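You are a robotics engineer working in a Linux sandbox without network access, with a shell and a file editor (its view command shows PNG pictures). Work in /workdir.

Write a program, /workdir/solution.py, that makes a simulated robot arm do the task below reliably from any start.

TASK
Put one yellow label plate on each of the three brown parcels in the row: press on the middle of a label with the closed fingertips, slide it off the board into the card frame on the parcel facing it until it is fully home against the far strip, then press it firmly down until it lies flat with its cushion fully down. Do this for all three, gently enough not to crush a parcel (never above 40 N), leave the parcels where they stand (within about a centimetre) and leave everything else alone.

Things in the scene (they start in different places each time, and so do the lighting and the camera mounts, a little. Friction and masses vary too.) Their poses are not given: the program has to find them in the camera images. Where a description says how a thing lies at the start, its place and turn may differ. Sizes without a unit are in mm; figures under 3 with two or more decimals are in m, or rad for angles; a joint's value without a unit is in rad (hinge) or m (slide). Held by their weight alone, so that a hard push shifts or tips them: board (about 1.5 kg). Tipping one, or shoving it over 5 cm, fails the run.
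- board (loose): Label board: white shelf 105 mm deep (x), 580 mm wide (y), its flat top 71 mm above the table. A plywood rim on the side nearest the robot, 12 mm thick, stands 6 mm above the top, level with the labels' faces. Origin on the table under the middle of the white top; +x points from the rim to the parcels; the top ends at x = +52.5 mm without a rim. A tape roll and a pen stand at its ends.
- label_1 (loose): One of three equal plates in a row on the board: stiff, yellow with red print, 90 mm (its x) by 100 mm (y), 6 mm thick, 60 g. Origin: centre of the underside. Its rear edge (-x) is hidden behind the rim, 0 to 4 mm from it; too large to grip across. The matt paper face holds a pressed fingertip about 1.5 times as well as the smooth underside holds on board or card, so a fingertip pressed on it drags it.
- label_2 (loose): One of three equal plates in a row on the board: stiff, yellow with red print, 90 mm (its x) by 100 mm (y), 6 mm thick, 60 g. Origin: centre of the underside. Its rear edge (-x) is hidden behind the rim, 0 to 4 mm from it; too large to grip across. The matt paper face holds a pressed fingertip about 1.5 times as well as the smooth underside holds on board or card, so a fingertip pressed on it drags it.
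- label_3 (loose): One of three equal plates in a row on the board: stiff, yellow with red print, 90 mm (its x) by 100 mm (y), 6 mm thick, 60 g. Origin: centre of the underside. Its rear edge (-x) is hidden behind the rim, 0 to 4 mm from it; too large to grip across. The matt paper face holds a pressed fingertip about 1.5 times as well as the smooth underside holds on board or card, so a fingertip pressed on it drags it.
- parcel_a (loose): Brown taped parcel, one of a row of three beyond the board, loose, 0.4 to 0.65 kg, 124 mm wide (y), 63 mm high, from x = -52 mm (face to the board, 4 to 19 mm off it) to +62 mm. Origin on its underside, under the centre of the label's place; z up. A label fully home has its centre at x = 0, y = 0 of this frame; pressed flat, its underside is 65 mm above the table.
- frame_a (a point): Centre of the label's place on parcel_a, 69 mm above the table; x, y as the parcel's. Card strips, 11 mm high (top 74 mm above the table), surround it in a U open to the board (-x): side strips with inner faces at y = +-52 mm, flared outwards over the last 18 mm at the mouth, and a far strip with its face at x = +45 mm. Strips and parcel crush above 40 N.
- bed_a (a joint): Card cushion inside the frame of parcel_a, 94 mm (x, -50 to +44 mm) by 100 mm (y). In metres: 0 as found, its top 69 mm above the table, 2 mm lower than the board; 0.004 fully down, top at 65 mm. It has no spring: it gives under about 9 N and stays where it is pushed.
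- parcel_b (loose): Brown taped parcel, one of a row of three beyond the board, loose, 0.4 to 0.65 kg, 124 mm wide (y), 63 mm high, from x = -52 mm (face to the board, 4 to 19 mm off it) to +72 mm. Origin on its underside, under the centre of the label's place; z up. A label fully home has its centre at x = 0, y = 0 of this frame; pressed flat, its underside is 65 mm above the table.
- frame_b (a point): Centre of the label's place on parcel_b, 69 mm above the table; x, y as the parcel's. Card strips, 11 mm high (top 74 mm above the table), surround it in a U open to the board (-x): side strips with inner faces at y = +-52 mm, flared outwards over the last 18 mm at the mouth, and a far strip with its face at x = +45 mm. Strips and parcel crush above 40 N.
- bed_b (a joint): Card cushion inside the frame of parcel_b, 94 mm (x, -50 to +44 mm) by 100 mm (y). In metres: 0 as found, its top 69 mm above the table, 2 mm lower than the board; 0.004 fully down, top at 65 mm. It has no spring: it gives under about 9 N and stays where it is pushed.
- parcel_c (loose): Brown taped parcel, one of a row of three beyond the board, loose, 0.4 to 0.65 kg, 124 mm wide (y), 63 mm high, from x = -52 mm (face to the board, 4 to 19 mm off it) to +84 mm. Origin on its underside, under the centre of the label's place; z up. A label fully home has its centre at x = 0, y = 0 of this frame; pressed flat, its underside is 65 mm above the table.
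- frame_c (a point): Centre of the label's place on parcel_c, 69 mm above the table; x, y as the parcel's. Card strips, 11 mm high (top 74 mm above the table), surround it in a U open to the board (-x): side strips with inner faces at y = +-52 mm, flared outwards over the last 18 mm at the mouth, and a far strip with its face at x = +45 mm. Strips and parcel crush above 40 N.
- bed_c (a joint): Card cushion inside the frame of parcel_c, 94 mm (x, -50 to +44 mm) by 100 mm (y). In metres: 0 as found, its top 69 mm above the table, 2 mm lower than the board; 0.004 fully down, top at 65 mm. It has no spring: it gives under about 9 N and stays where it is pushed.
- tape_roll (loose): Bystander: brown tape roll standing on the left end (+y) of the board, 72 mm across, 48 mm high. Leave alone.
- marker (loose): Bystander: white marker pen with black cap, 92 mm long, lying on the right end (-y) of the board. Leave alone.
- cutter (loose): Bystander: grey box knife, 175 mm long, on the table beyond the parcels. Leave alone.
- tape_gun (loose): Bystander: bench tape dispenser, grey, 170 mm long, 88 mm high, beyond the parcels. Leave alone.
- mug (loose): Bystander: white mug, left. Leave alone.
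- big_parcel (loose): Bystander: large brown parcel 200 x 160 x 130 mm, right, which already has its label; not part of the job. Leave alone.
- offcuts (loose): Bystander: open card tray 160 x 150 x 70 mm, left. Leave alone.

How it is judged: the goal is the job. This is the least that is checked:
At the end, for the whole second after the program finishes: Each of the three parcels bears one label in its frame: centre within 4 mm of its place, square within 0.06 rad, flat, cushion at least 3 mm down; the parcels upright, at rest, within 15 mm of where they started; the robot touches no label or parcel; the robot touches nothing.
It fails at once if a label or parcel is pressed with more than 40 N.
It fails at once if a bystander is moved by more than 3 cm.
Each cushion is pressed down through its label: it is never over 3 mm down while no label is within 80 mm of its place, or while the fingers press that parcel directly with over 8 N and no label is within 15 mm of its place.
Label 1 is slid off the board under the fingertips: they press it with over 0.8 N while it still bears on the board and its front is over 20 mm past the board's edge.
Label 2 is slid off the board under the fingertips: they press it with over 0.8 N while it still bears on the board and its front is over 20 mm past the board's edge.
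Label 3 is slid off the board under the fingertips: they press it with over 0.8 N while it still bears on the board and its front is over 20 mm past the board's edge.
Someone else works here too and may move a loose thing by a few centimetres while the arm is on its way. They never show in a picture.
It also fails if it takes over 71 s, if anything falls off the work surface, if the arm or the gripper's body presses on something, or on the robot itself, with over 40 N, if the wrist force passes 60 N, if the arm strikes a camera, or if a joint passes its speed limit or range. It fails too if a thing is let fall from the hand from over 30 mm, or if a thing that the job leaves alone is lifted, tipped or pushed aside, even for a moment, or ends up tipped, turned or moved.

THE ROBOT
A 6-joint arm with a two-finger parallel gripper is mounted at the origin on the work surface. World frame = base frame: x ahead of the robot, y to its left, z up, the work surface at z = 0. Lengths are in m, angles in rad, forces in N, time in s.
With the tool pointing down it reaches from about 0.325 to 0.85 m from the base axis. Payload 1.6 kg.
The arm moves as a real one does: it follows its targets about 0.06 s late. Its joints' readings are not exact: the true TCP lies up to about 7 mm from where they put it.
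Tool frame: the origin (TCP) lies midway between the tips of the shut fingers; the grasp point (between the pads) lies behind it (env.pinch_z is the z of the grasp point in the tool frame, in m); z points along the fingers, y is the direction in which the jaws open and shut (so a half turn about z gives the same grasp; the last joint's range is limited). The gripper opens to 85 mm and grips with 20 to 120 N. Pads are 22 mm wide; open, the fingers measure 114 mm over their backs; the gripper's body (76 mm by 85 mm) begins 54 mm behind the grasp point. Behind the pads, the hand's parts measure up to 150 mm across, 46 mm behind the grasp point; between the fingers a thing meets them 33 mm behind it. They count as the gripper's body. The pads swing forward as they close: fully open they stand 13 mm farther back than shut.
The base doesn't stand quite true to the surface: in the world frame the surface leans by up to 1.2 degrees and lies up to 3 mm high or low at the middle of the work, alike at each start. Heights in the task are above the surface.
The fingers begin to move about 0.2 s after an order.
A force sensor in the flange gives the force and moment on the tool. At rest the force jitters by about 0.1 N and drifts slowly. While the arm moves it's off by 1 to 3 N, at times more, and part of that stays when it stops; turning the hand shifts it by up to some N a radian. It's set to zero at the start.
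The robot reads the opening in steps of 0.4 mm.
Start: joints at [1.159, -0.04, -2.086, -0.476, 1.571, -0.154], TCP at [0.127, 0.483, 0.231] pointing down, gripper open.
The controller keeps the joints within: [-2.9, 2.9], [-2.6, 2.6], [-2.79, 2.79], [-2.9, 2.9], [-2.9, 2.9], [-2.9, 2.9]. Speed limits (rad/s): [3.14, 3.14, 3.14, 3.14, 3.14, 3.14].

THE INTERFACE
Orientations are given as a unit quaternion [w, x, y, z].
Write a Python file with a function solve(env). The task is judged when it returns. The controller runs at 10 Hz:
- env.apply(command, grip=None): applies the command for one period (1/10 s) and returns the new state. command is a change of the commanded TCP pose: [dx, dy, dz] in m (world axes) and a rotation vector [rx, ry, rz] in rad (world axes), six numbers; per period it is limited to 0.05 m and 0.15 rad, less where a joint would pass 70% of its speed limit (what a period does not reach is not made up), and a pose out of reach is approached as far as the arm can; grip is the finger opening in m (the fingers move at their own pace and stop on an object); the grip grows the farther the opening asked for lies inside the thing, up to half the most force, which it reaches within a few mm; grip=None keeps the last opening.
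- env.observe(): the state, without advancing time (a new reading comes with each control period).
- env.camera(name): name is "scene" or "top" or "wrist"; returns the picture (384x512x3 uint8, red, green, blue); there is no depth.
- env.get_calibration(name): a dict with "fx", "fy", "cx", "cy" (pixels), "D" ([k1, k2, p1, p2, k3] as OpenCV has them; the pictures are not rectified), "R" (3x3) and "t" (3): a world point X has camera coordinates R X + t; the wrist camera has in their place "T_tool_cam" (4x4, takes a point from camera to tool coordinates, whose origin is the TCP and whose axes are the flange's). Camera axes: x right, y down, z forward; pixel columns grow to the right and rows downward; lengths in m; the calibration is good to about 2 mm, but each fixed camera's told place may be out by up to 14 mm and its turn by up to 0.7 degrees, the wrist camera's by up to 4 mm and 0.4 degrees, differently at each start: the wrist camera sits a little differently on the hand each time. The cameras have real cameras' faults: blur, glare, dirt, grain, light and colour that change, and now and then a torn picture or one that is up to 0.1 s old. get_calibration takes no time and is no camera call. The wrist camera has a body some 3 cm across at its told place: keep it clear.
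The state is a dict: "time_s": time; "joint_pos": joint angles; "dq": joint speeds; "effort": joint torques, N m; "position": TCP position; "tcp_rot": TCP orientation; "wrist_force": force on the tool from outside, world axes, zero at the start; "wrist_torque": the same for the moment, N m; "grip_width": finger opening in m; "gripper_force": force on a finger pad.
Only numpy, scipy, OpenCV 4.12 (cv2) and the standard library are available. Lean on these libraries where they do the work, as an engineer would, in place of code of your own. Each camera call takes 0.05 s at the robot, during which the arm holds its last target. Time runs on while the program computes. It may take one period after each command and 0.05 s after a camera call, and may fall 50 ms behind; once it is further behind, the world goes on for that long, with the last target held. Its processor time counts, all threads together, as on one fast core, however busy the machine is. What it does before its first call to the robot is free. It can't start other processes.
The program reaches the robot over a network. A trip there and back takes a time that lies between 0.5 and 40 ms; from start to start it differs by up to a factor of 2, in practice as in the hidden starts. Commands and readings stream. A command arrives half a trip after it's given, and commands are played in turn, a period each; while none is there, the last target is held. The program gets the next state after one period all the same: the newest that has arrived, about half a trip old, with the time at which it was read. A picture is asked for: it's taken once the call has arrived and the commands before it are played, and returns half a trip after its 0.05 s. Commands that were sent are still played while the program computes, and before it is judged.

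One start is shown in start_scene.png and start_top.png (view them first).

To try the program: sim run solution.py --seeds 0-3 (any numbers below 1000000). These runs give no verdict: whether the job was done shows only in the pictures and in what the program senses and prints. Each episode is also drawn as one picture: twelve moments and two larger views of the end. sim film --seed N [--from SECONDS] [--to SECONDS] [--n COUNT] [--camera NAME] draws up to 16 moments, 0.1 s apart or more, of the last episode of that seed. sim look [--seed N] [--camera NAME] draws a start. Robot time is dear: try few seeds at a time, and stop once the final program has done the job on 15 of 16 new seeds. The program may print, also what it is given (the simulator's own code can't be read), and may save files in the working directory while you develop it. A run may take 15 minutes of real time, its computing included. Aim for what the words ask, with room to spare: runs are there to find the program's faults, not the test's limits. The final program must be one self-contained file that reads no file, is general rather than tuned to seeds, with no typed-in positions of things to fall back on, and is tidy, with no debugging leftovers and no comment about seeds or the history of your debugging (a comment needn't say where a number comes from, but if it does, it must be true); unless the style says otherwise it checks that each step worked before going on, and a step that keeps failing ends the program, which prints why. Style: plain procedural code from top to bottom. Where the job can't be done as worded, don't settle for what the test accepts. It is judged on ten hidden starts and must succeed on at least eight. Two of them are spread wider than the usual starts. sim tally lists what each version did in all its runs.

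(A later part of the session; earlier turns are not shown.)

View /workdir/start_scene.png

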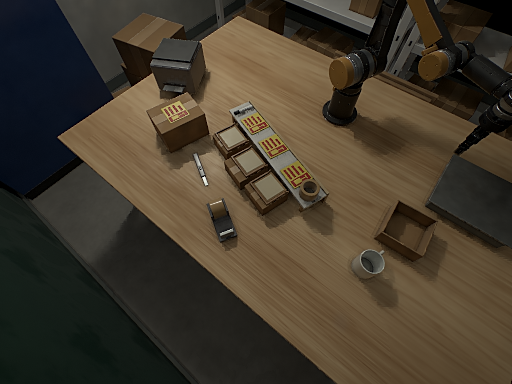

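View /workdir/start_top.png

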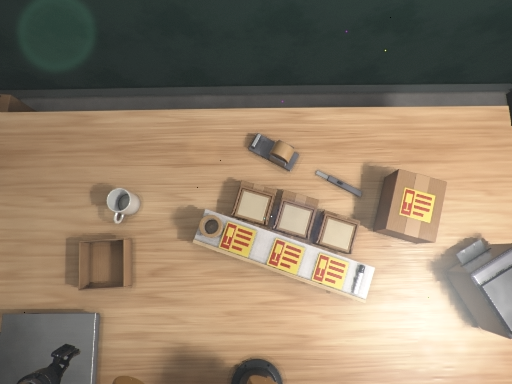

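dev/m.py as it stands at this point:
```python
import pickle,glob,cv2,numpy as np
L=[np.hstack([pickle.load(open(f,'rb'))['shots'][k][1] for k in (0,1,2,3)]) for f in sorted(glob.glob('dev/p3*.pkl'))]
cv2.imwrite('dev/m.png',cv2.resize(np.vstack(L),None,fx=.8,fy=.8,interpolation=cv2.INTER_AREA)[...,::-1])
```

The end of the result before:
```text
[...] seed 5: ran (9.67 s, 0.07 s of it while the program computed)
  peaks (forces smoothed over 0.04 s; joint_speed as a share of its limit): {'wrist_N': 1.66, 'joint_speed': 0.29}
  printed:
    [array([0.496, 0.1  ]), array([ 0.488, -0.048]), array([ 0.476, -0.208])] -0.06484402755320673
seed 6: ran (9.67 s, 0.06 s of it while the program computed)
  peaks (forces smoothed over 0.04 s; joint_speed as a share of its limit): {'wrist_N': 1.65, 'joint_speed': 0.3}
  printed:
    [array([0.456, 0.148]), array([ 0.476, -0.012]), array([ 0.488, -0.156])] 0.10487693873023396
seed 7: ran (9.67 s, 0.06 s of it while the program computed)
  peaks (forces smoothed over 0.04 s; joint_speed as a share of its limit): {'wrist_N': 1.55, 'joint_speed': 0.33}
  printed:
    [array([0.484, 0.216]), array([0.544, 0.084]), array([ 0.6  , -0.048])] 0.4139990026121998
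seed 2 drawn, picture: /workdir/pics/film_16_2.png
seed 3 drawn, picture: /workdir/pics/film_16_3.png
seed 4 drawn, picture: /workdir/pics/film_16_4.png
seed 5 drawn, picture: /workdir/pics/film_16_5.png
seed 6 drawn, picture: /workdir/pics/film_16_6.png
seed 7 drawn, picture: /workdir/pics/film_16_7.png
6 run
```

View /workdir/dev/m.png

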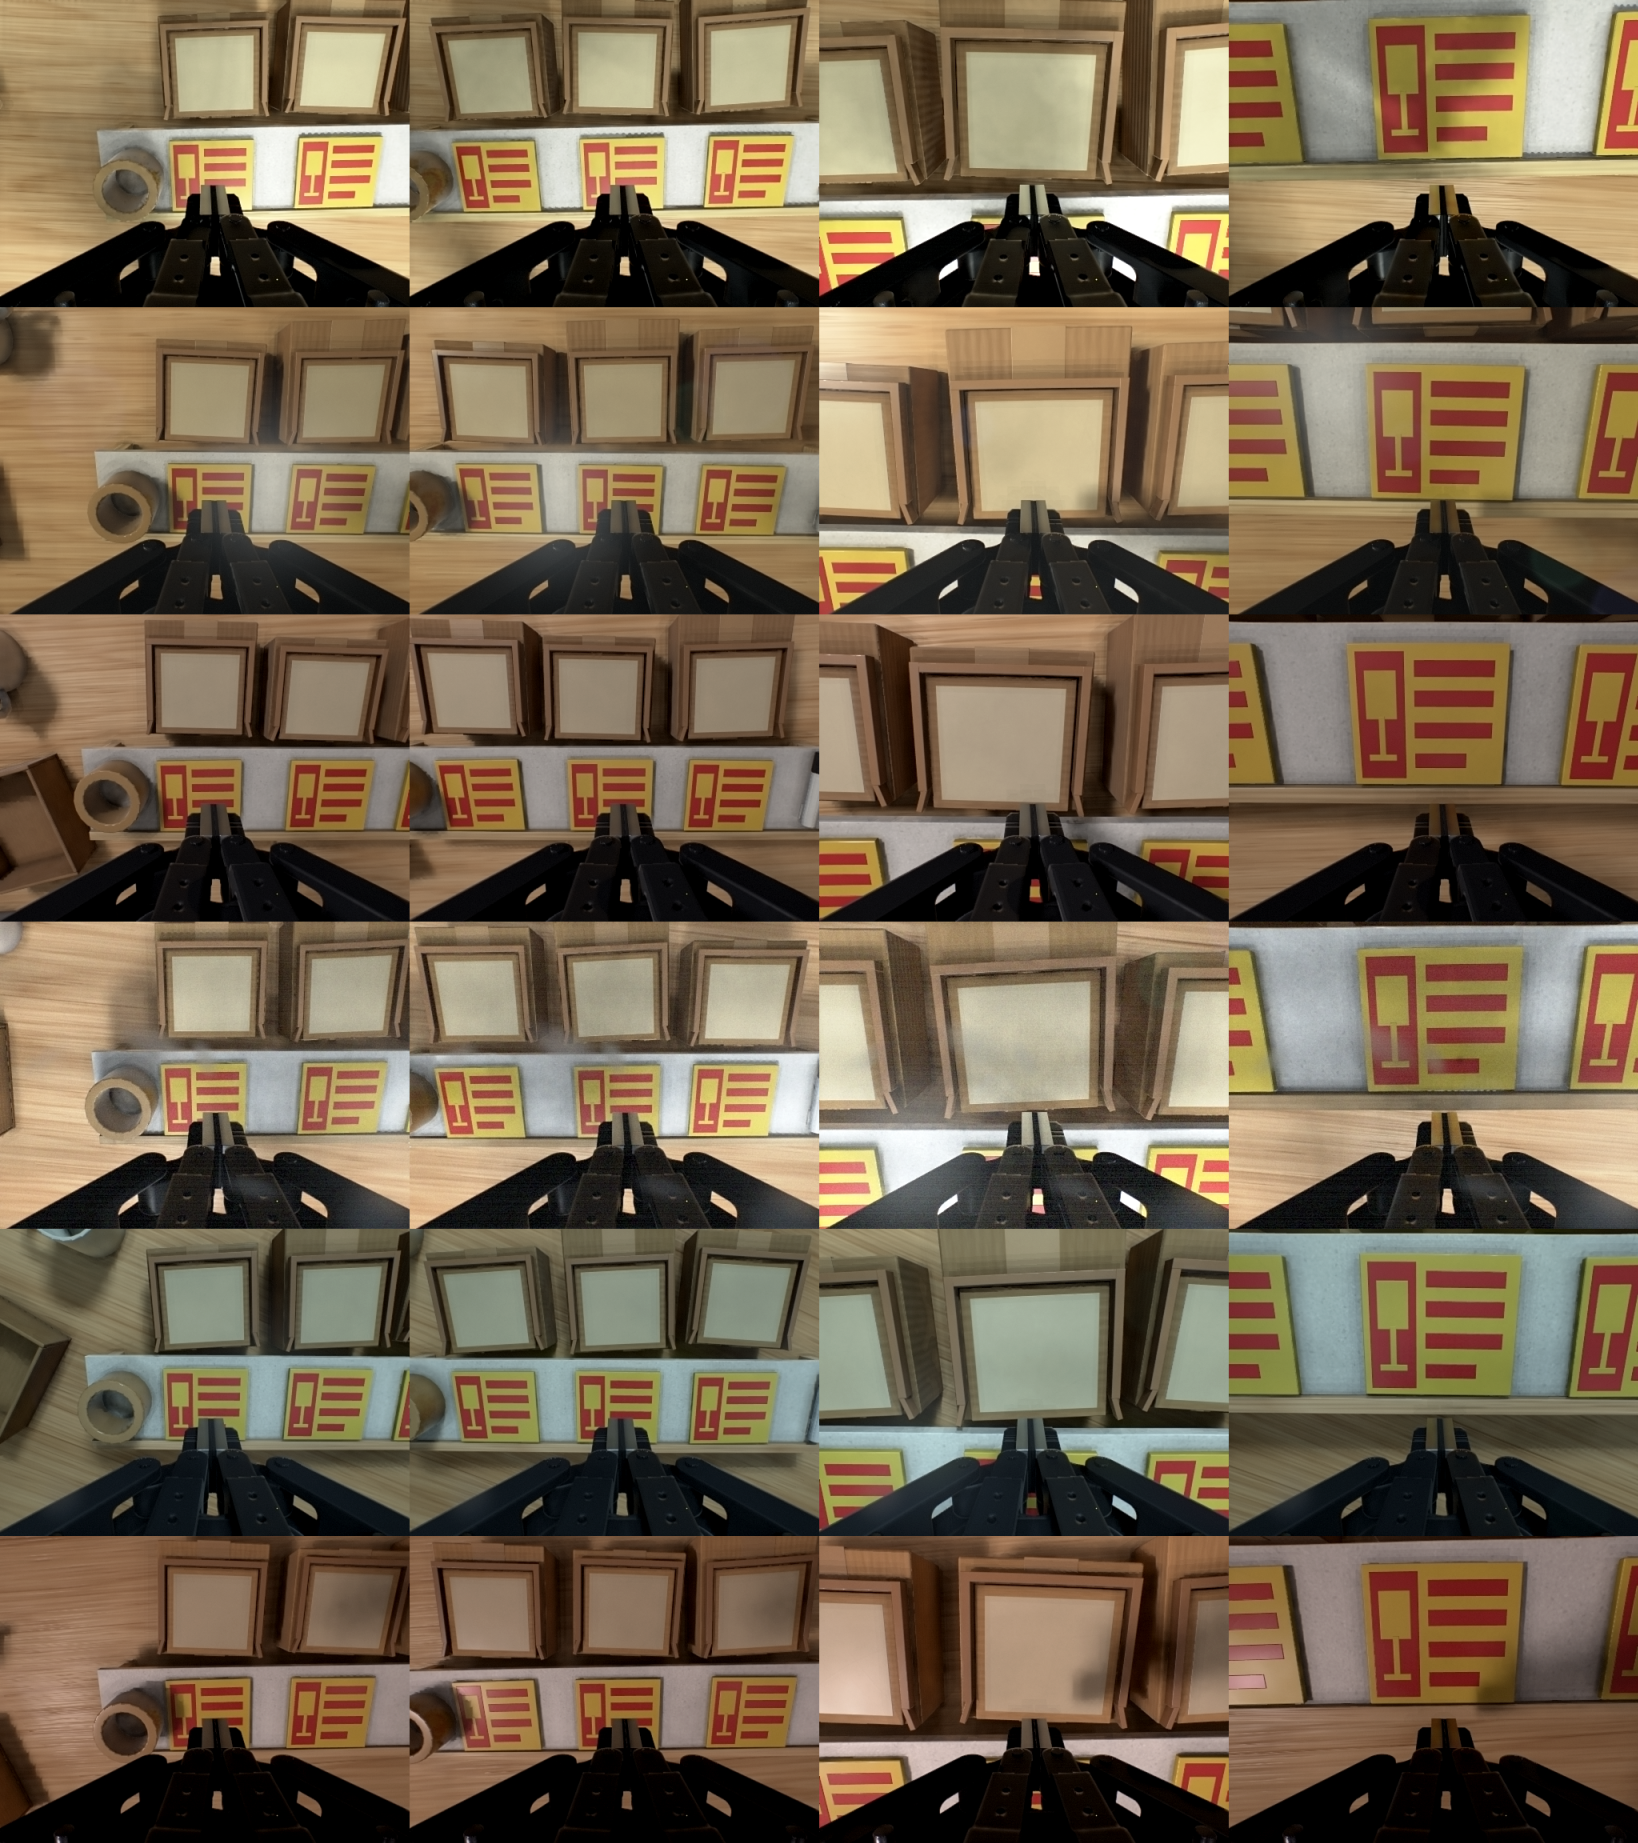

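```bash
cd /workdir; cat > dev/m.py <<'E'
import pickle,glob,cv2,numpy as np
from scipy.spatial.transform import Rotation as Rot
fs=sorted(glob.glob('dev/p3*.pkl')); print(fs)
d=pickle.load(open(fs[2],'rb')); c=d['cal']
K=np.array([[c['fx'],0,c['cx']],[0,c['fy'],c['cy']],[0,0,1]])
out=[]
for k,off,z in ((3,0,.0865),(2,.12,.0785)):
    _,im,s=d['shots'][k]
    T=np.eye(4);T[:3,:3]=Rot.from_quat(s['tcp_rot'],scalar_first=True).as_matrix();T[:3,3]=s['position']
    T=np.linalg.inv(T@c['T_tool_cam'])
    X,Y=np.meshgrid(np.arange(.075,-.075,-.0002)[:750]+off,np.arange(.075,-.075,-.0002)[:750],indexing='ij')
    P=Rot.from_euler('z',d['yaw']).apply(np.stack([X,Y,X*0+z],-1).reshape(-1,3))+np.r_[d['L'][1],0]
    uv=cv2.projectPoints(P,cv2.Rodrigues(T[:3,:3])[0],T[:3,3],K,c['D'])[0].reshape(*X.shape,2).astype(np.float32)
    out.append(cv2.remap(im,uv,None,cv2.INTER_CUBIC))
cv2.imwrite('dev/m.png',cv2.convertScaleAbs(np.hstack(out),alpha=1.4)[...,::-1])
E
python3 dev/m.py
```

View /workdir/dev/m.png

```text
['dev/p3_420_88.pkl', 'dev/p3_436_112.pkl', 'dev/p3_452_220.pkl', 'dev/p3_456_148.pkl', 'dev/p3_484_216.pkl', 'dev/p3_496_100.pkl']
```

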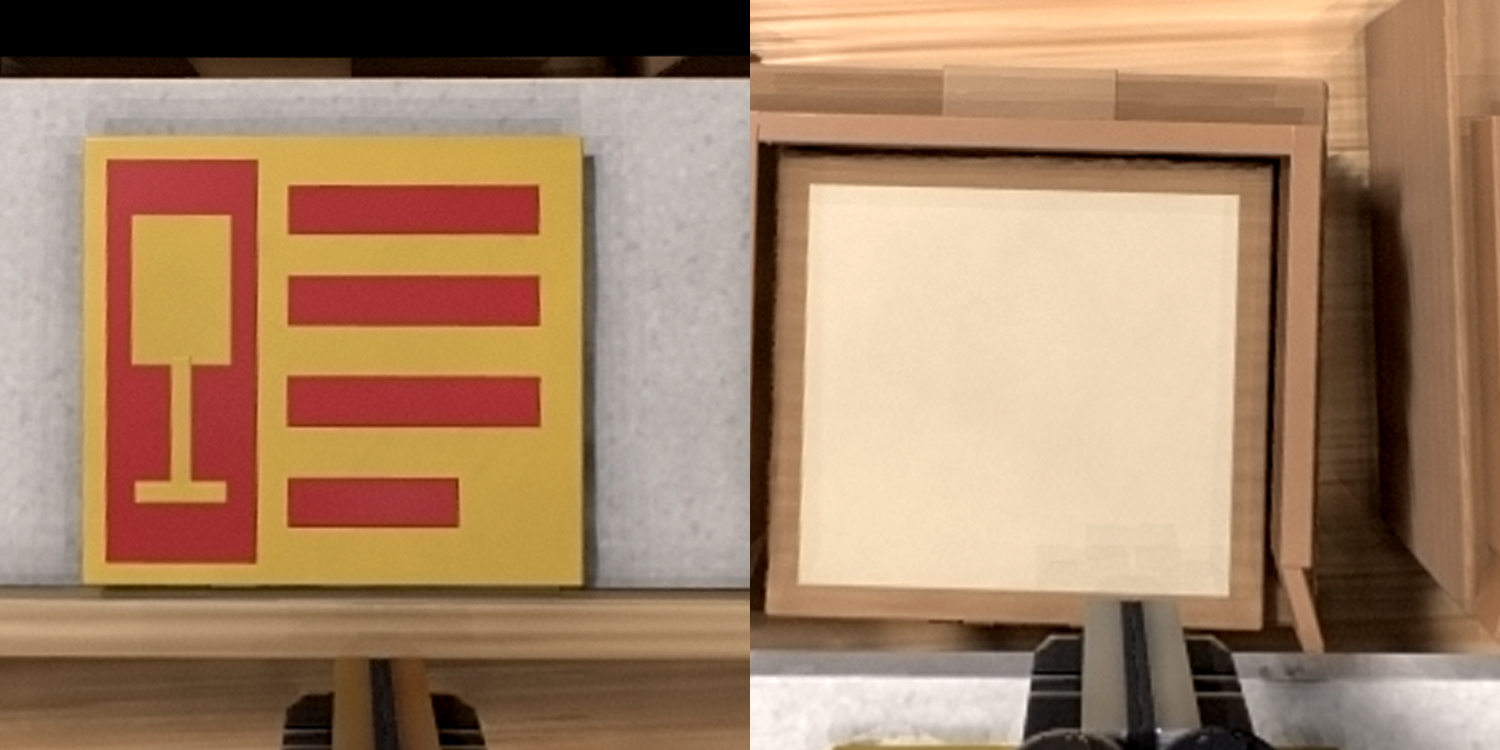

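```bash
cd /workdir; cat > solution.py <<'E'
"""Slide three label plates off their board into the frames on three parcels and press them down.

A pose is an array [x, y, z, yaw] in the world frame. Units are m, rad, N and s.
"""
import itertools

import cv2
import numpy as np
from scipy.ndimage import gaussian_filter1d
from scipy.optimize import least_squares
from scipy.spatial.transform import Rotation

PERIOD = 0.1

# The scene
LABEL_FACE_Z = 0.077
CUSHION_Z = 0.069
LABEL_TO_FRAME = 0.122

# Patterns on the top faces: rectangles (x0, x1, y0, y1) in mm, lighter (+1) or darker (-1) than their surround
LABEL_PRINT = [(-40, 40, 15, 45, -1), (-1, 29, 20, 40, 1), (25, 35, -41, 9, -1),
               (7, 17, -41, 9, -1), (-13, -3, -41, 9, -1), (-33, -23, -25, 9, -1)]
CUSHION_INSET = [(-43, 37, -43, 43, 1)]

DRAG_FORCE = 4.5
PRESS_FORCE = 20.0
FORCE_GAIN = 0.00005


def offset(pose, x=0.0, y=0.0, z=0.0, yaw=0.0):
    """The pose that lies at the given offset in the axes of `pose`."""
    c, s = np.cos(pose[3]), np.sin(pose[3])
    return pose + [c * x - s * y, s * x + c * y, z, yaw]


def relative(pose, base):
    """The offset of `pose` in the axes of `base`."""
    return offset(np.array([0, 0, 0, -base[3]]), *(pose - base)[:3], pose[3])


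def to_world(pose, points):
    """World points of the points (..., 2) in the level plane of `pose`."""
    c, s = np.cos(pose[3]), np.sin(pose[3])
    return points @ np.array([[c, s, 0], [-s, c, 0]]) + pose[:3]


def take_view(env, name):
    """A picture, freed of lens distortion, with its projection matrix. The arm must be at rest."""
    cal = env.get_calibration(name)
    matrix = np.array([[cal["fx"], 0, cal["cx"]], [0, cal["fy"], cal["cy"]], [0, 0, 1]])
    image = cv2.undistort(env.camera(name), matrix, np.asarray(cal["D"]))
    clear = np.ones(image.shape[:2], np.uint8)
    if name == "wrist":
        state = env.observe()
        tool = np.eye(4)
        tool[:3, :3] = Rotation.from_quat(state["tcp_rot"], scalar_first=True).as_matrix()
        tool[:3, 3] = state["position"]
        from_tool = matrix @ np.linalg.inv(cal["T_tool_cam"])[:3]
        projection = from_tool @ np.linalg.inv(tool)
        for front, half_width in ((0.017, 0.026), (-0.013, 0.3)):
            outline = np.array([[front, -half_width, 0], [front, half_width, 0],
                                [-0.1, half_width, 0], [-0.1, -half_width, 0]])
            cv2.fillConvexPoly(clear, project(from_tool, outline).astype(np.int32), 0)
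    else:
        projection = matrix @ np.column_stack([cal["R"], cal["t"]])
    return {"image": image, "green": image[..., 1].astype(np.float32), "clear": clear, "projection": projection}


def project(projection, points):
    """Pixels of the points (..., 3)."""
    pixels = points @ projection[:, :3].T + projection[:, 3]
    return pixels[..., :2] / pixels[..., 2:]


def sample(view, layer, pose, points):
    """Values of one layer of a view at the points (rows, columns, 2) in the plane of `pose`."""
    pixels = project(view["projection"], to_world(pose, points))
    return cv2.remap(view[layer], pixels.astype(np.float32), None, cv2.INTER_LINEAR)


def grid(xs, ys):
    return np.stack(np.meshgrid(xs, ys, indexing="ij"), axis=-1)


def find_row(view):
    """Rough poses of the labels from left to right: three strongly coloured patches in a row."""
    points = grid(np.arange(0.2, 0.85, 0.004), np.arange(-0.6, 0.6, 0.004))
    plan = sample(view, "image", np.array([0, 0, LABEL_FACE_Z, 0]), points)
    lab = cv2.cvtColor(plan, cv2.COLOR_RGB2LAB).astype(np.float32)
    chroma = np.hypot(lab[..., 1] - 128, lab[..., 2] - 128)
    score = cv2.GaussianBlur(chroma, (0, 0), 7) - cv2.GaussianBlur(chroma, (0, 0), 12)
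    patches = []
    for _ in range(6):
        _, strength, _, (column, row) = cv2.minMaxLoc(score)
        patches.append((points[row, column], strength))
        cv2.circle(score, (column, row), 20, 0, -1)
    patches.sort(key=lambda patch: -patch[0][1])
    best, best_strength = None, 2.0
    for trio in itertools.combinations(patches, 3):
        (left, middle, right), strengths = zip(*trio)
        yaw = np.arctan2(right[0] - left[0], left[1] - right[1])
        poses = [np.array([*point, LABEL_FACE_Z, yaw]) for point in (left, middle, right)]
        steps = [relative(a, b) for a, b in zip(poses, poses[1:])]
        if min(strengths) > best_strength and all(abs(s[0]) < 0.05 and 0.09 < s[1] < 0.21 for s in steps):
            best, best_strength = poses, min(strengths)
    return best


def search_pattern(view, pattern, guess):
    """The pose within 6 cm and 0.25 rad of `guess` at which the pattern correlates best with the view."""
    cell = 2
    ticks = np.arange(-48, 49, cell)
    template = np.zeros((len(ticks), len(ticks)), np.float32)
    for x0, x1, y0, y1, shade in pattern:
        template += shade * np.outer((x0 <= ticks) & (ticks <= x1), (y0 <= ticks) & (ticks <= y1))
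    template = template[2:-2]
    span = np.arange(-108, 109, cell) / 1000
    points = grid(span, span)
    best_score, best = -1.0, guess
    for turn in np.linspace(-0.25, 0.25, 11):
        turned = offset(guess, yaw=turn)
        scores = cv2.matchTemplate(sample(view, "green", turned, points), template, cv2.TM_CCOEFF_NORMED)
        _, score, _, (column, row) = cv2.minMaxLoc(scores)
        if score > best_score:
            centre = points[row + template.shape[0] // 2, column + template.shape[1] // 2]
            best_score, best = score, offset(turned, *centre)
    return best


def pattern_edges(pattern):
    """Points along the edges of a pattern, and their normals, which point from dark to light."""
    edges = []
    for x0, x1, y0, y1, shade in pattern:
        for x in range(x0 + 3, x1 - 2, 2):
            edges += [(x, y0, 0, shade), (x, y1, 0, -shade)]
        for y in range(y0 + 3, y1 - 2, 2):
            edges += [(x0, y, shade, 0), (x1, y, -shade, 0)]
    edges = np.array(edges, float)
    return edges[:, :2] / 1000, edges[:, 2:]


def edge_errors(pose, projection, pixels, points, normals):
    """Distances in mm from the pattern's edges at `pose` to the edges seen at `pixels`."""
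    c, s = np.cos(pose[3]), np.sin(pose[3])
    homography = projection @ [[c, -s, pose[0]], [s, c, pose[1]], [0, 0, pose[2]], [0, 0, 1]]
    seen = cv2.perspectiveTransform(pixels[None], np.linalg.inv(homography))[0]
    return 1000 * np.sum((seen - points) * normals, axis=1)


def fit_pattern(view, pattern, pose):
    """Refine `pose` until the pattern's edges lie on those in the view. None if too few of them do."""
    points, normals = pattern_edges(pattern)
    for reach in (0.005, 0.003, 0.002):
        across = np.arange(-reach, reach, 0.0001)
        lines = points[:, None] + across[:, None] * normals[:, None]
        visible = sample(view, "clear", pose, lines).all(axis=1)
        slope = gaussian_filter1d(np.log(sample(view, "green", pose, lines) + 60), 5, axis=1, order=1)
        found = visible & (slope.max(axis=1) > 0.002)
        if found.sum() < 30:
            return None
        seen = lines[found, slope[found].argmax(axis=1)]
        pixels = project(view["projection"], to_world(pose, seen))
        fit = least_squares(edge_errors, pose, loss="cauchy", f_scale=150 * reach, x_scale=[1, 1, 3, 20],
                            ftol=1e-4, args=(view["projection"], pixels, points[found], normals[found]))
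        pose = fit.x
    agreeing = np.abs(normals[found][np.abs(fit.fun) < 0.6]).sum(axis=0)
    expected = np.abs(normals[visible]).sum(axis=0)
    DBG.append((agreeing, expected, np.median(np.abs(fit.fun))))
    return pose if np.all(agreeing >= np.maximum(0.6 * expected, 12)) else None
DBG=[]
E
cat > dev/tv.py <<'E'
import sys,pickle,glob,time; sys.path.insert(0,'.')
from solution import *
np.set_printoptions(suppress=True,precision=1,linewidth=200)
class E:
    def __init__(s,c,im,st): s.c,s.im,s.st=c,im,st
    def get_calibration(s,n): return s.c
    def camera(s,n): return s.im
    def observe(s): return s.st
for f in sorted(glob.glob('dev/start*.pkl')):
    d=pickle.load(open(f,'rb'))
    for n in ('top','scene'):
        r=find_row(take_view(E(d[n][0],d[n][1][0],None),n)); print(n,None if r is None else np.array(r)[:,[0,1]].ravel()*1e3)
for f in sorted(glob.glob('dev/p3*.pkl')):
    d=pickle.load(open(f,'rb')); print(f)
    for (tag,im,st),k in zip(d['shots'],(0,1,1,1,2)):
        t=time.process_time()
        v=take_view(E(d['cal'],im,st),'wrist'); g=np.r_[d['L'][k],.077,d['yaw']]
        for nm,pat,gg in (('label',LABEL_PRINT,g),('frame',CUSHION_INSET,offset(g,.122,0,-.008))):
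            if tag in('view',nm):
                p=fit_pattern(v,pat,search_pattern(v,pat,gg)); print(k,tag,nm,None if p is None else relative(p,g)*1e3,DBG[-1][:2],round(DBG[-1][2],2),round(time.process_time()-t,3))
E
OMP_NUM_THREADS=1 python3 dev/tv.py
```

```text
top [452. 220. 448.  64. 440. -80.]
scene [456. 228. 452.  76. 440. -72.]
top [ 484.   60.  476.  -76.  468. -228.]
scene [ 460.   56.  452.  -84.  444. -232.]
top [ 436.  112.  436.  -36.  436. -188.]
scene [ 424.  124.  424.  -20.  424. -172.]
top [480. 316. 488. 152. 496.   8.]
scene [496. 292. 504. 136. 512.  -8.]
top [ 420.   88.  428.  -64.  436. -216.]
scene [ 416.   80.  420.  -80.  432. -232.]
top [484. 216. 544.  84. 600. -48.]
scene [480. 232. 536.  92. 592. -40.]
top [ 460.  148.  476.  -12.  492. -152.]
scene [ 468.  152.  488.   -8.  500. -156.]
top [ 496.  100.  488.  -48.  476. -208.]
scene [ 492.   92.  484.  -60.  476. -224.]
dev/p3_420_88.pkl
0 view label [ 7.9 -4.3  5.8 18.3] (array([110.,  66.]), array([110.,  66.])) 0.11 0.025
0 view frame [129.3  -7.7  -1.9  34.2] (array([82., 76.]), array([82., 76.])) 0.09 0.038
1 view label [10.3 -5.9  6.6 21.5] (array([111.,  70.]), array([113.,  70.])) 0.11 0.022
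1 view frame [132.8   1.   -1.3 -22.8] (array([82., 76.]), array([82., 76.])) 0.1 0.034
1 frame frame [132.9   0.6  -1.6 -23.2] (array([81., 76.]), array([81., 76.])) 0.02 0.019
1 label label [10.6 -5.7  7.4 22. ] (array([208., 126.]), array([210., 126.])) 0.09 0.021
2 view label [11.8 -5.8  8.3 12. ] (array([113.,  73.]), array([113.,  73.])) 0.1 0.022
2 view frame [136.7   4.3   1.2  76.8] (array([82., 76.]), array([82., 76.])) 0.1 0.034
dev/p3_436_112.pkl
0 view label [-12.6  -1.3   7.   -7.4] (array([44., 20.]), array([44., 20.])) 0.09 0.025
0 view frame [108.2  -0.4   0.1 -44.8] (array([82., 76.]), array([82., 76.])) 0.1 0.038
1 view label [-13.5  -2.4   9.6 -23.2] (array([44., 16.]), array([44., 16.])) 0.09 0.024
1 view frame [107.3  -6.3   1.8  15.8] (array([82., 76.]), array([82., 76.])) 0.1 0.037
1 frame frame [107.1  -6.1   1.5  16.9] (array([48., 76.]), array([48., 76.])) 0.01 0.019
1 label label [-13.5  -2.4  10.1 -18.2] (array([184., 121.]), array([186., 121.])) 0.1 0.024
2 view label [-14.4  -1.9  11.  -23.1] (array([36., 14.]), array([36., 14.])) 0.09 0.025
2 view frame [111.   -5.2   2.7  26.5] (array([82., 76.]), array([82., 76.])) 0.09 0.039
dev/p3_452_220.pkl
0 view label [ 0.9 10.8  8.5 12.9] (array([90., 71.]), array([90., 71.])) 0.12 0.023
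0 view frame [126.1  10.    0.2 -23.2] (array([82., 76.]), array([82., 76.])) 0.1 0.035
1 view label [ 2.8  8.7 10.7 -4.5] (array([90., 52.]), array([90., 52.])) 0.09 0.022
1 view frame [120.1  22.    2.2 -25.6] (array([82., 76.]), array([82., 76.])) 0.1 0.036
1 frame frame [120.2  21.2   1.8 -27.2] (array([56., 71.]), array([56., 71.])) 0.0 0.022
1 label label [ 3.   8.5 11.  -0.9] (array([208., 126.]), array([210., 126.])) 0.09 0.025
2 view label [ -1.2  10.5   9.9 -12.1] (array([68., 67.]), array([68., 67.])) 0.11 0.025
2 view frame [119.9  13.3   4.1  33.6] (array([82., 76.]), array([82., 76.])) 0.09 0.039
dev/p3_456_148.pkl
0 view label [ 7.   4.9 11.1 11.7] (array([90., 60.]), array([90., 60.])) 0.11 0.022
0 view frame [130.9  -3.8   2.5   3. ] (array([82., 76.]), array([82., 76.])) 0.1 0.035
1 view label [ 4.4  0.1 12.  11.7] (array([90., 53.]), array([90., 53.])) 0.11 0.025
1 view frame [126.5   3.5   4.2  48.7] (array([82., 76.]), array([82., 76.])) 0.09 0.038
1 frame frame [126.7   2.9   3.8  48.1] (array([48., 76.]), array([48., 76.])) 0.01 0.021
1 label label [ 4.6  0.  12.6 15. ] (array([209., 126.]), array([210., 126.])) 0.09 0.027
2 view label [ 7.6  5.9 14.1 -1.7] (array([90., 60.]), array([90., 60.])) 0.1 0.026
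2 view frame [124.6   0.2   5.8  -3.3] (array([82., 76.]), array([82., 76.])) 0.02 0.041
dev/p3_484_216.pkl
0 view label [ 8.1  3.   7.6 -9.2] (array([74., 66.]), array([90., 66.])) 0.14 0.023
0 view frame [126.6   3.4  -0.7  53.4] (array([82., 76.]), array([82., 76.])) 0.09 0.037
1 view label [  4.8  -0.2   8.1 -17.7] (array([87., 60.]), array([90., 60.])) 0.16 0.026
1 view frame [124.1  -4.6   0.3  45.1] (array([82., 76.]), array([82., 76.])) 0.1 0.04
1 frame frame [124.5  -4.7   0.   44.1] (array([47., 76.]), array([47., 76.])) 0.01 0.02
1 label label [  5.5   0.3   8.8 -13.3] (array([208., 126.]), array([210., 126.])) 0.1 0.025
2 view label [ 3.6  2.8  8.5 -4.9] (array([90., 54.]), array([90., 54.])) 0.12 0.023
2 view frame [130.1  -2.3   0.2 -60.4] (array([82., 76.]), array([82., 76.])) 0.1 0.036
dev/p3_496_100.pkl
0 view label [ 3.8 -0.5  5.9 27.1] (array([90., 56.]), array([90., 57.])) 0.12 0.023
0 view frame [127.   -3.3  -3.1 -35. ] (array([82., 76.]), array([82., 76.])) 0.1 0.036
1 view label [ 3.9 -0.5  6.3  4.7] (array([90., 58.]), array([90., 58.])) 0.18 0.02
1 view frame [127.2 -11.   -0.4 -35.6] (array([82., 76.]), array([82., 76.])) 0.1 0.033
1 frame frame [126.9 -11.1  -0.2 -34. ] (array([49., 76.]), array([49., 76.])) 0.01 0.02
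1 label label [ 4.4 -0.8  8.3 10.5] (array([208., 126.]), array([210., 126.])) 0.1 0.022
2 view label [ 8.6 -1.2  9.3 -0.6] (array([93., 64.]), array([93., 66.])) 0.1 0.023
2 view frame [129.9   3.2   1.4  65.7] (array([82., 76.]), array([82., 76.])) 0.1 0.037
```

```bash
cd /workdir; sed -i '/DBG/d' solution.py; cp solution.py dev/vision.py; cat >> solution.py <<'E'


def tool_pose(state):
    heading = Rotation.from_quat(state["tcp_rot"], scalar_first=True).apply([1, 0, 0])
    return np.array([*state["position"], np.arctan2(heading[1], heading[0])])


def step(env, target, change):
    """Shift the commanded pose `target`, in place, by `change` over one period."""
    target += change
    return env.apply([*change[:3], 0, 0, change[3]], grip=0.0)


def hold(env, periods):
    """Stand still and return the mean wrist force."""
    return np.mean([env.apply(np.zeros(6))["wrist_force"] for _ in range(periods)], axis=0)


def move(env, goal):
    start = tool_pose(env.observe())
    target = start.copy()
    distance = max(np.linalg.norm((goal - start)[:3]), 0.3 * abs(goal[3] - start[3]))
    periods = int(np.ceil(2.6 * np.sqrt(distance) / PERIOD)) + 1
    for share in 0.5 - 0.5 * np.cos(np.linspace(0, np.pi, periods + 1)[1:]):
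        step(env, target, start + share * (goal - start) - target)
    hold(env, 2)


def level_tool(env):
    state = env.observe()
    wanted = Rotation.from_euler("xz", [np.pi, tool_pose(state)[3]])
    error = wanted * Rotation.from_quat(state["tcp_rot"], scalar_first=True).inv()
    env.apply([0, 0, 0, *error.as_rotvec()])
    hold(env, 2)


def touch(env, label):
    move(env, offset(label, z=0.008))
    target = tool_pose(env.observe())
    tare = hold(env, 3)
    for _ in range(40):
        force = step(env, target, np.array([0, 0, -0.0005, 0]))["wrist_force"] - tare
        if force[2] > 1.2:
            hold(env, 2)
            return tare


def drag(env, tare, shift, speed):
    target = np.zeros(4)
    periods = int(np.ceil(np.linalg.norm(shift[:2]) / speed / PERIOD)) + 2
    pace = np.minimum(np.minimum(np.arange(periods) + 1, periods - np.arange(periods)), 3)
    state = env.observe()
    for share in pace / pace.sum():
        change = share * shift
        change[2] = FORCE_GAIN * (state["wrist_force"][2] - tare[2] - DRAG_FORCE)
        state = step(env, target, change)
    hold(env, 2)


def solve(env):
    np.set_printoptions(suppress=True, precision=1)
    row = find_row(take_view(env, "top"))
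    for guess in row:
        station = offset(guess, x=0.04, z=0.175)
        move(env, station)
        level_tool(env)
        view = take_view(env, "wrist")
        label = fit_pattern(view, LABEL_PRINT, search_pattern(view, LABEL_PRINT, guess))
        frame = fit_pattern(view, CUSHION_INSET, search_pattern(view, CUSHION_INSET, offset(label, x=LABEL_TO_FRAME, z=-0.008)))
        f0 = frame
        print("start", relative(label, frame) * 1e3)
        tare = touch(env, label)
        env.note(tare, f0)
        for x in (-0.097, -0.03, 0.004):
            view = take_view(env, "wrist")
            tool = tool_pose(env.observe())
            label = fit_pattern(view, LABEL_PRINT, label)
            seen = fit_pattern(view, CUSHION_INSET, frame)
            frame = frame if seen is None else seen
            print(env.observe()["time_s"], "lab/frame", relative(label, frame) * 1e3, "lab/tool", relative(label, tool) * 1e3, "frame", relative(frame, f0) * 1e3, seen is not None)
            goal = offset(frame, x=x)
            goal[2] = label[2]
            drag(env, tare, goal - label, 0.025)
            label = goal
        view = take_view(env, "wrist")
        label = fit_pattern(view, LABEL_PRINT, offset(label, x=-0.003))
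        tool = tool_pose(env.observe())
        print("home", relative(label, frame) * 1e3, "lab/tool", relative(label, tool) * 1e3)
        target = np.zeros(4)
        for _ in range(30):
            force = step(env, target, np.array([0, 0, -0.0005, 0]))["wrist_force"] - tare
            if force[2] > 17:
                break
        hold(env, 3)
        move(env, offset(tool_pose(env.observe()), z=0.015))
        move(env, station)
        view = take_view(env, "wrist")
        label = fit_pattern(view, LABEL_PRINT, search_pattern(view, LABEL_PRINT, frame))
        print("end", relative(label, f0) * 1e3)
E
cat > dev/tail.py <<'E'

import pickle as _pk
_solve = solve
class _P:
    def __init__(s, env): s.e=env; s.log=[]; s.shots=[]; s.notes=[]; s.pinch_z=env.pinch_z
    def apply(s,c,grip=None):
        st=s.e.apply(c,grip=grip); s.log.append((np.array(c),st)); return st
    def observe(s): return s.e.observe()
    def get_calibration(s,n): return s.e.get_calibration(n)
    def camera(s,n):
        im=s.e.camera(n); s.shots.append((n,im,s.e.observe(),s.e.get_calibration(n))); return im
    def note(s,*a): s.notes.append((len(s.log),)+a)
def solve(env):
    p=_P(env)
    try: _solve(p)
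    finally:
        name='/workdir/dev/log_%05d.pkl'%(abs(env.get_calibration('top')['t']).sum()*1e6%1e5)
        print(name); _pk.dump(dict(log=p.log,shots=p.shots,notes=p.notes),open(name,'wb'))
E
cat > dev/plot.py <<'E'
import sys,pickle; sys.path.insert(0,'.')
from solution import *
rows=[]
for f in sys.argv[1:]:
    d=pickle.load(open(f,'rb')); row=[]
    for i0,tare,fr in d['notes'][:3]:
        im=np.full((460,640,3),255,np.uint8)
        Y=lambda v:int(300-12*v)
        for v in range(-12,26,2): cv2.line(im,(0,Y(v)),(640,Y(v)),(120,)*3 if v==0 else (225,)*3); cv2.putText(im,str(v),(0,Y(v)),0,.35,(0,0,0))
        L=d['log'][i0-10:i0+116]; z0=d['log'][i0-1][1]['position'][2]
        F=np.array([relative(np.r_[s['wrist_force']-tare,0],np.r_[0,0,0,fr[3]])[:3] for c,s in L])
        P=np.array([relative(tool_pose(s),fr) for c,s in L])*1e3
        cz=np.cumsum([c[2] for c,s in L])*1e3; cz-=cz[9]
        for v,col in ((F[:,0],(0,0,255)),(F[:,1],(0,170,0)),(F[:,2],(255,0,0)),((P[:,2]-P[9,2])*2,(0,0,0)),(cz*2,(200,0,200)),((P[:,0]-P[9,0])/10+10,(0,160,255))):
            cv2.polylines(im,[np.array([(15+5*i,Y(np.clip(a,-30,30))) for i,a in enumerate(v)])],False,col,1,cv2.LINE_AA)
        row.append(im)
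    while len(row)<3: row.append(np.full((460,640,3),255,np.uint8))
    rows.append(np.hstack(row))
cv2.imwrite('dev/m.png',np.vstack(rows))
E
cat solution.py dev/tail.py > dev/run.py; sim run dev/run.py --seeds 0-1; python3 dev/plot.py dev/log_*.pkl
```

View /workdir/dev/m.png

```text
seed 0: stopped at 13.21 s: the program stopped with an error, or used up its computing time (13.21 s, 0.1 s of it while the program computed)
  peaks (forces smoothed over 0.04 s; joint_speed as a share of its limit): {'wrist_N': 11.78, 'joint_speed': 0.33}
  printed:
    Traceback (most recent call last):
      File "/workdir/dev/run.py", line 282, in solve
        try: _solve(p)
             ~~~~~~^^^
      File "/workdir/dev/run.py", line 256, in solve
        print("home", relative(label, frame) * 1e3, "lab/tool", relative(label, tool) * 1e3)
                      ~~~~~~~~^^^^^^^^^^^^^^
      File "/workdir/dev/run.py", line 38, in relative
        return offset(np.array([0, 0, 0, -base[3]]), *(pose - base)[:3], pose[3])
                                                       ~~~~~^~~~~~
    TypeError: unsupported operand type(s) for -: 'NoneType' and 'float'
    start [-122.3   -5.9    8.2  -32.3]
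    6.65 lab/frame [-121.5   -5.8    8.6  -26.9] lab/tool [ 0.4 -1.2  1.7  5.8] frame [ 0.1 -0.9  0.5  1.1] True
    8.2083 lab/frame [-97.4   0.2   8.5   0.5] lab/tool [ 0.5 -1.2  1.8  5.9] frame [ 0.1 -1.1  0.4  0.8] True
    11.3583 lab/frame [-29.9   0.1   6.8   6.7] lab/tool [ 0.5 -1.1  1.2 12.5] frame [ 0.1 -1.1  0.4  0.8] False
    /workdir/dev/log_89292.pkl
seed 1: stopped at 13.31 s: the program stopped with an error, or used up its computing time (13.31 s, 0.1 s of it while the program computed)
  peaks (forces smoothed over 0.04 s; joint_speed as a share of its limit): {'wrist_N': 10.35, 'joint_speed': 0.22}
  printed:
    Traceback (most recent call last):
      File "/workdir/dev/run.py", line 282, in solve
        try: _solve(p)
             ~~~~~~^^^
      File "/workdir/dev/run.py", line 256, in solve
        print("home", relative(label, frame) * 1e3, "lab/tool", relative(label, tool) * 1e3)
                      ~~~~~~~~^^^^^^^^^^^^^^
      File "/workdir/dev/run.py", line 38, in relative
        return offset(np.array([0, 0, 0, -base[3]]), *(pose - base)[:3], pose[3])
                                                       ~~~~~^~~~~~
    TypeError: unsupported operand type(s) for -: 'NoneType' and 'float'
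    start [-124.5   10.3   10.5  -60.1]
    6.65 lab/frame [-124.4   10.6    9.   -62.7] lab/tool [-0.1 -0.8  1.4 -1.5] frame [ 0.2 -0.3  0.5  1.8] True
    8.3083 lab/frame [-97.1   0.2   8.9  -0.3] lab/tool [-0.1 -0.7  1.3 -2.4] frame [-0.  -0.7  0.4  1. ] True
    11.4583 lab/frame [-29.8  -0.2   7.3 -19.7] lab/tool [ -0.1  -1.    1.1 -22.2] frame [-0.  -0.7  0.4  1. ] False
    /workdir/dev/log_59491.pkl
seed 0 drawn, picture: /workdir/pics/film_18_0.png
seed 1 drawn, picture: /workdir/pics/film_18_1.png
2 run
```

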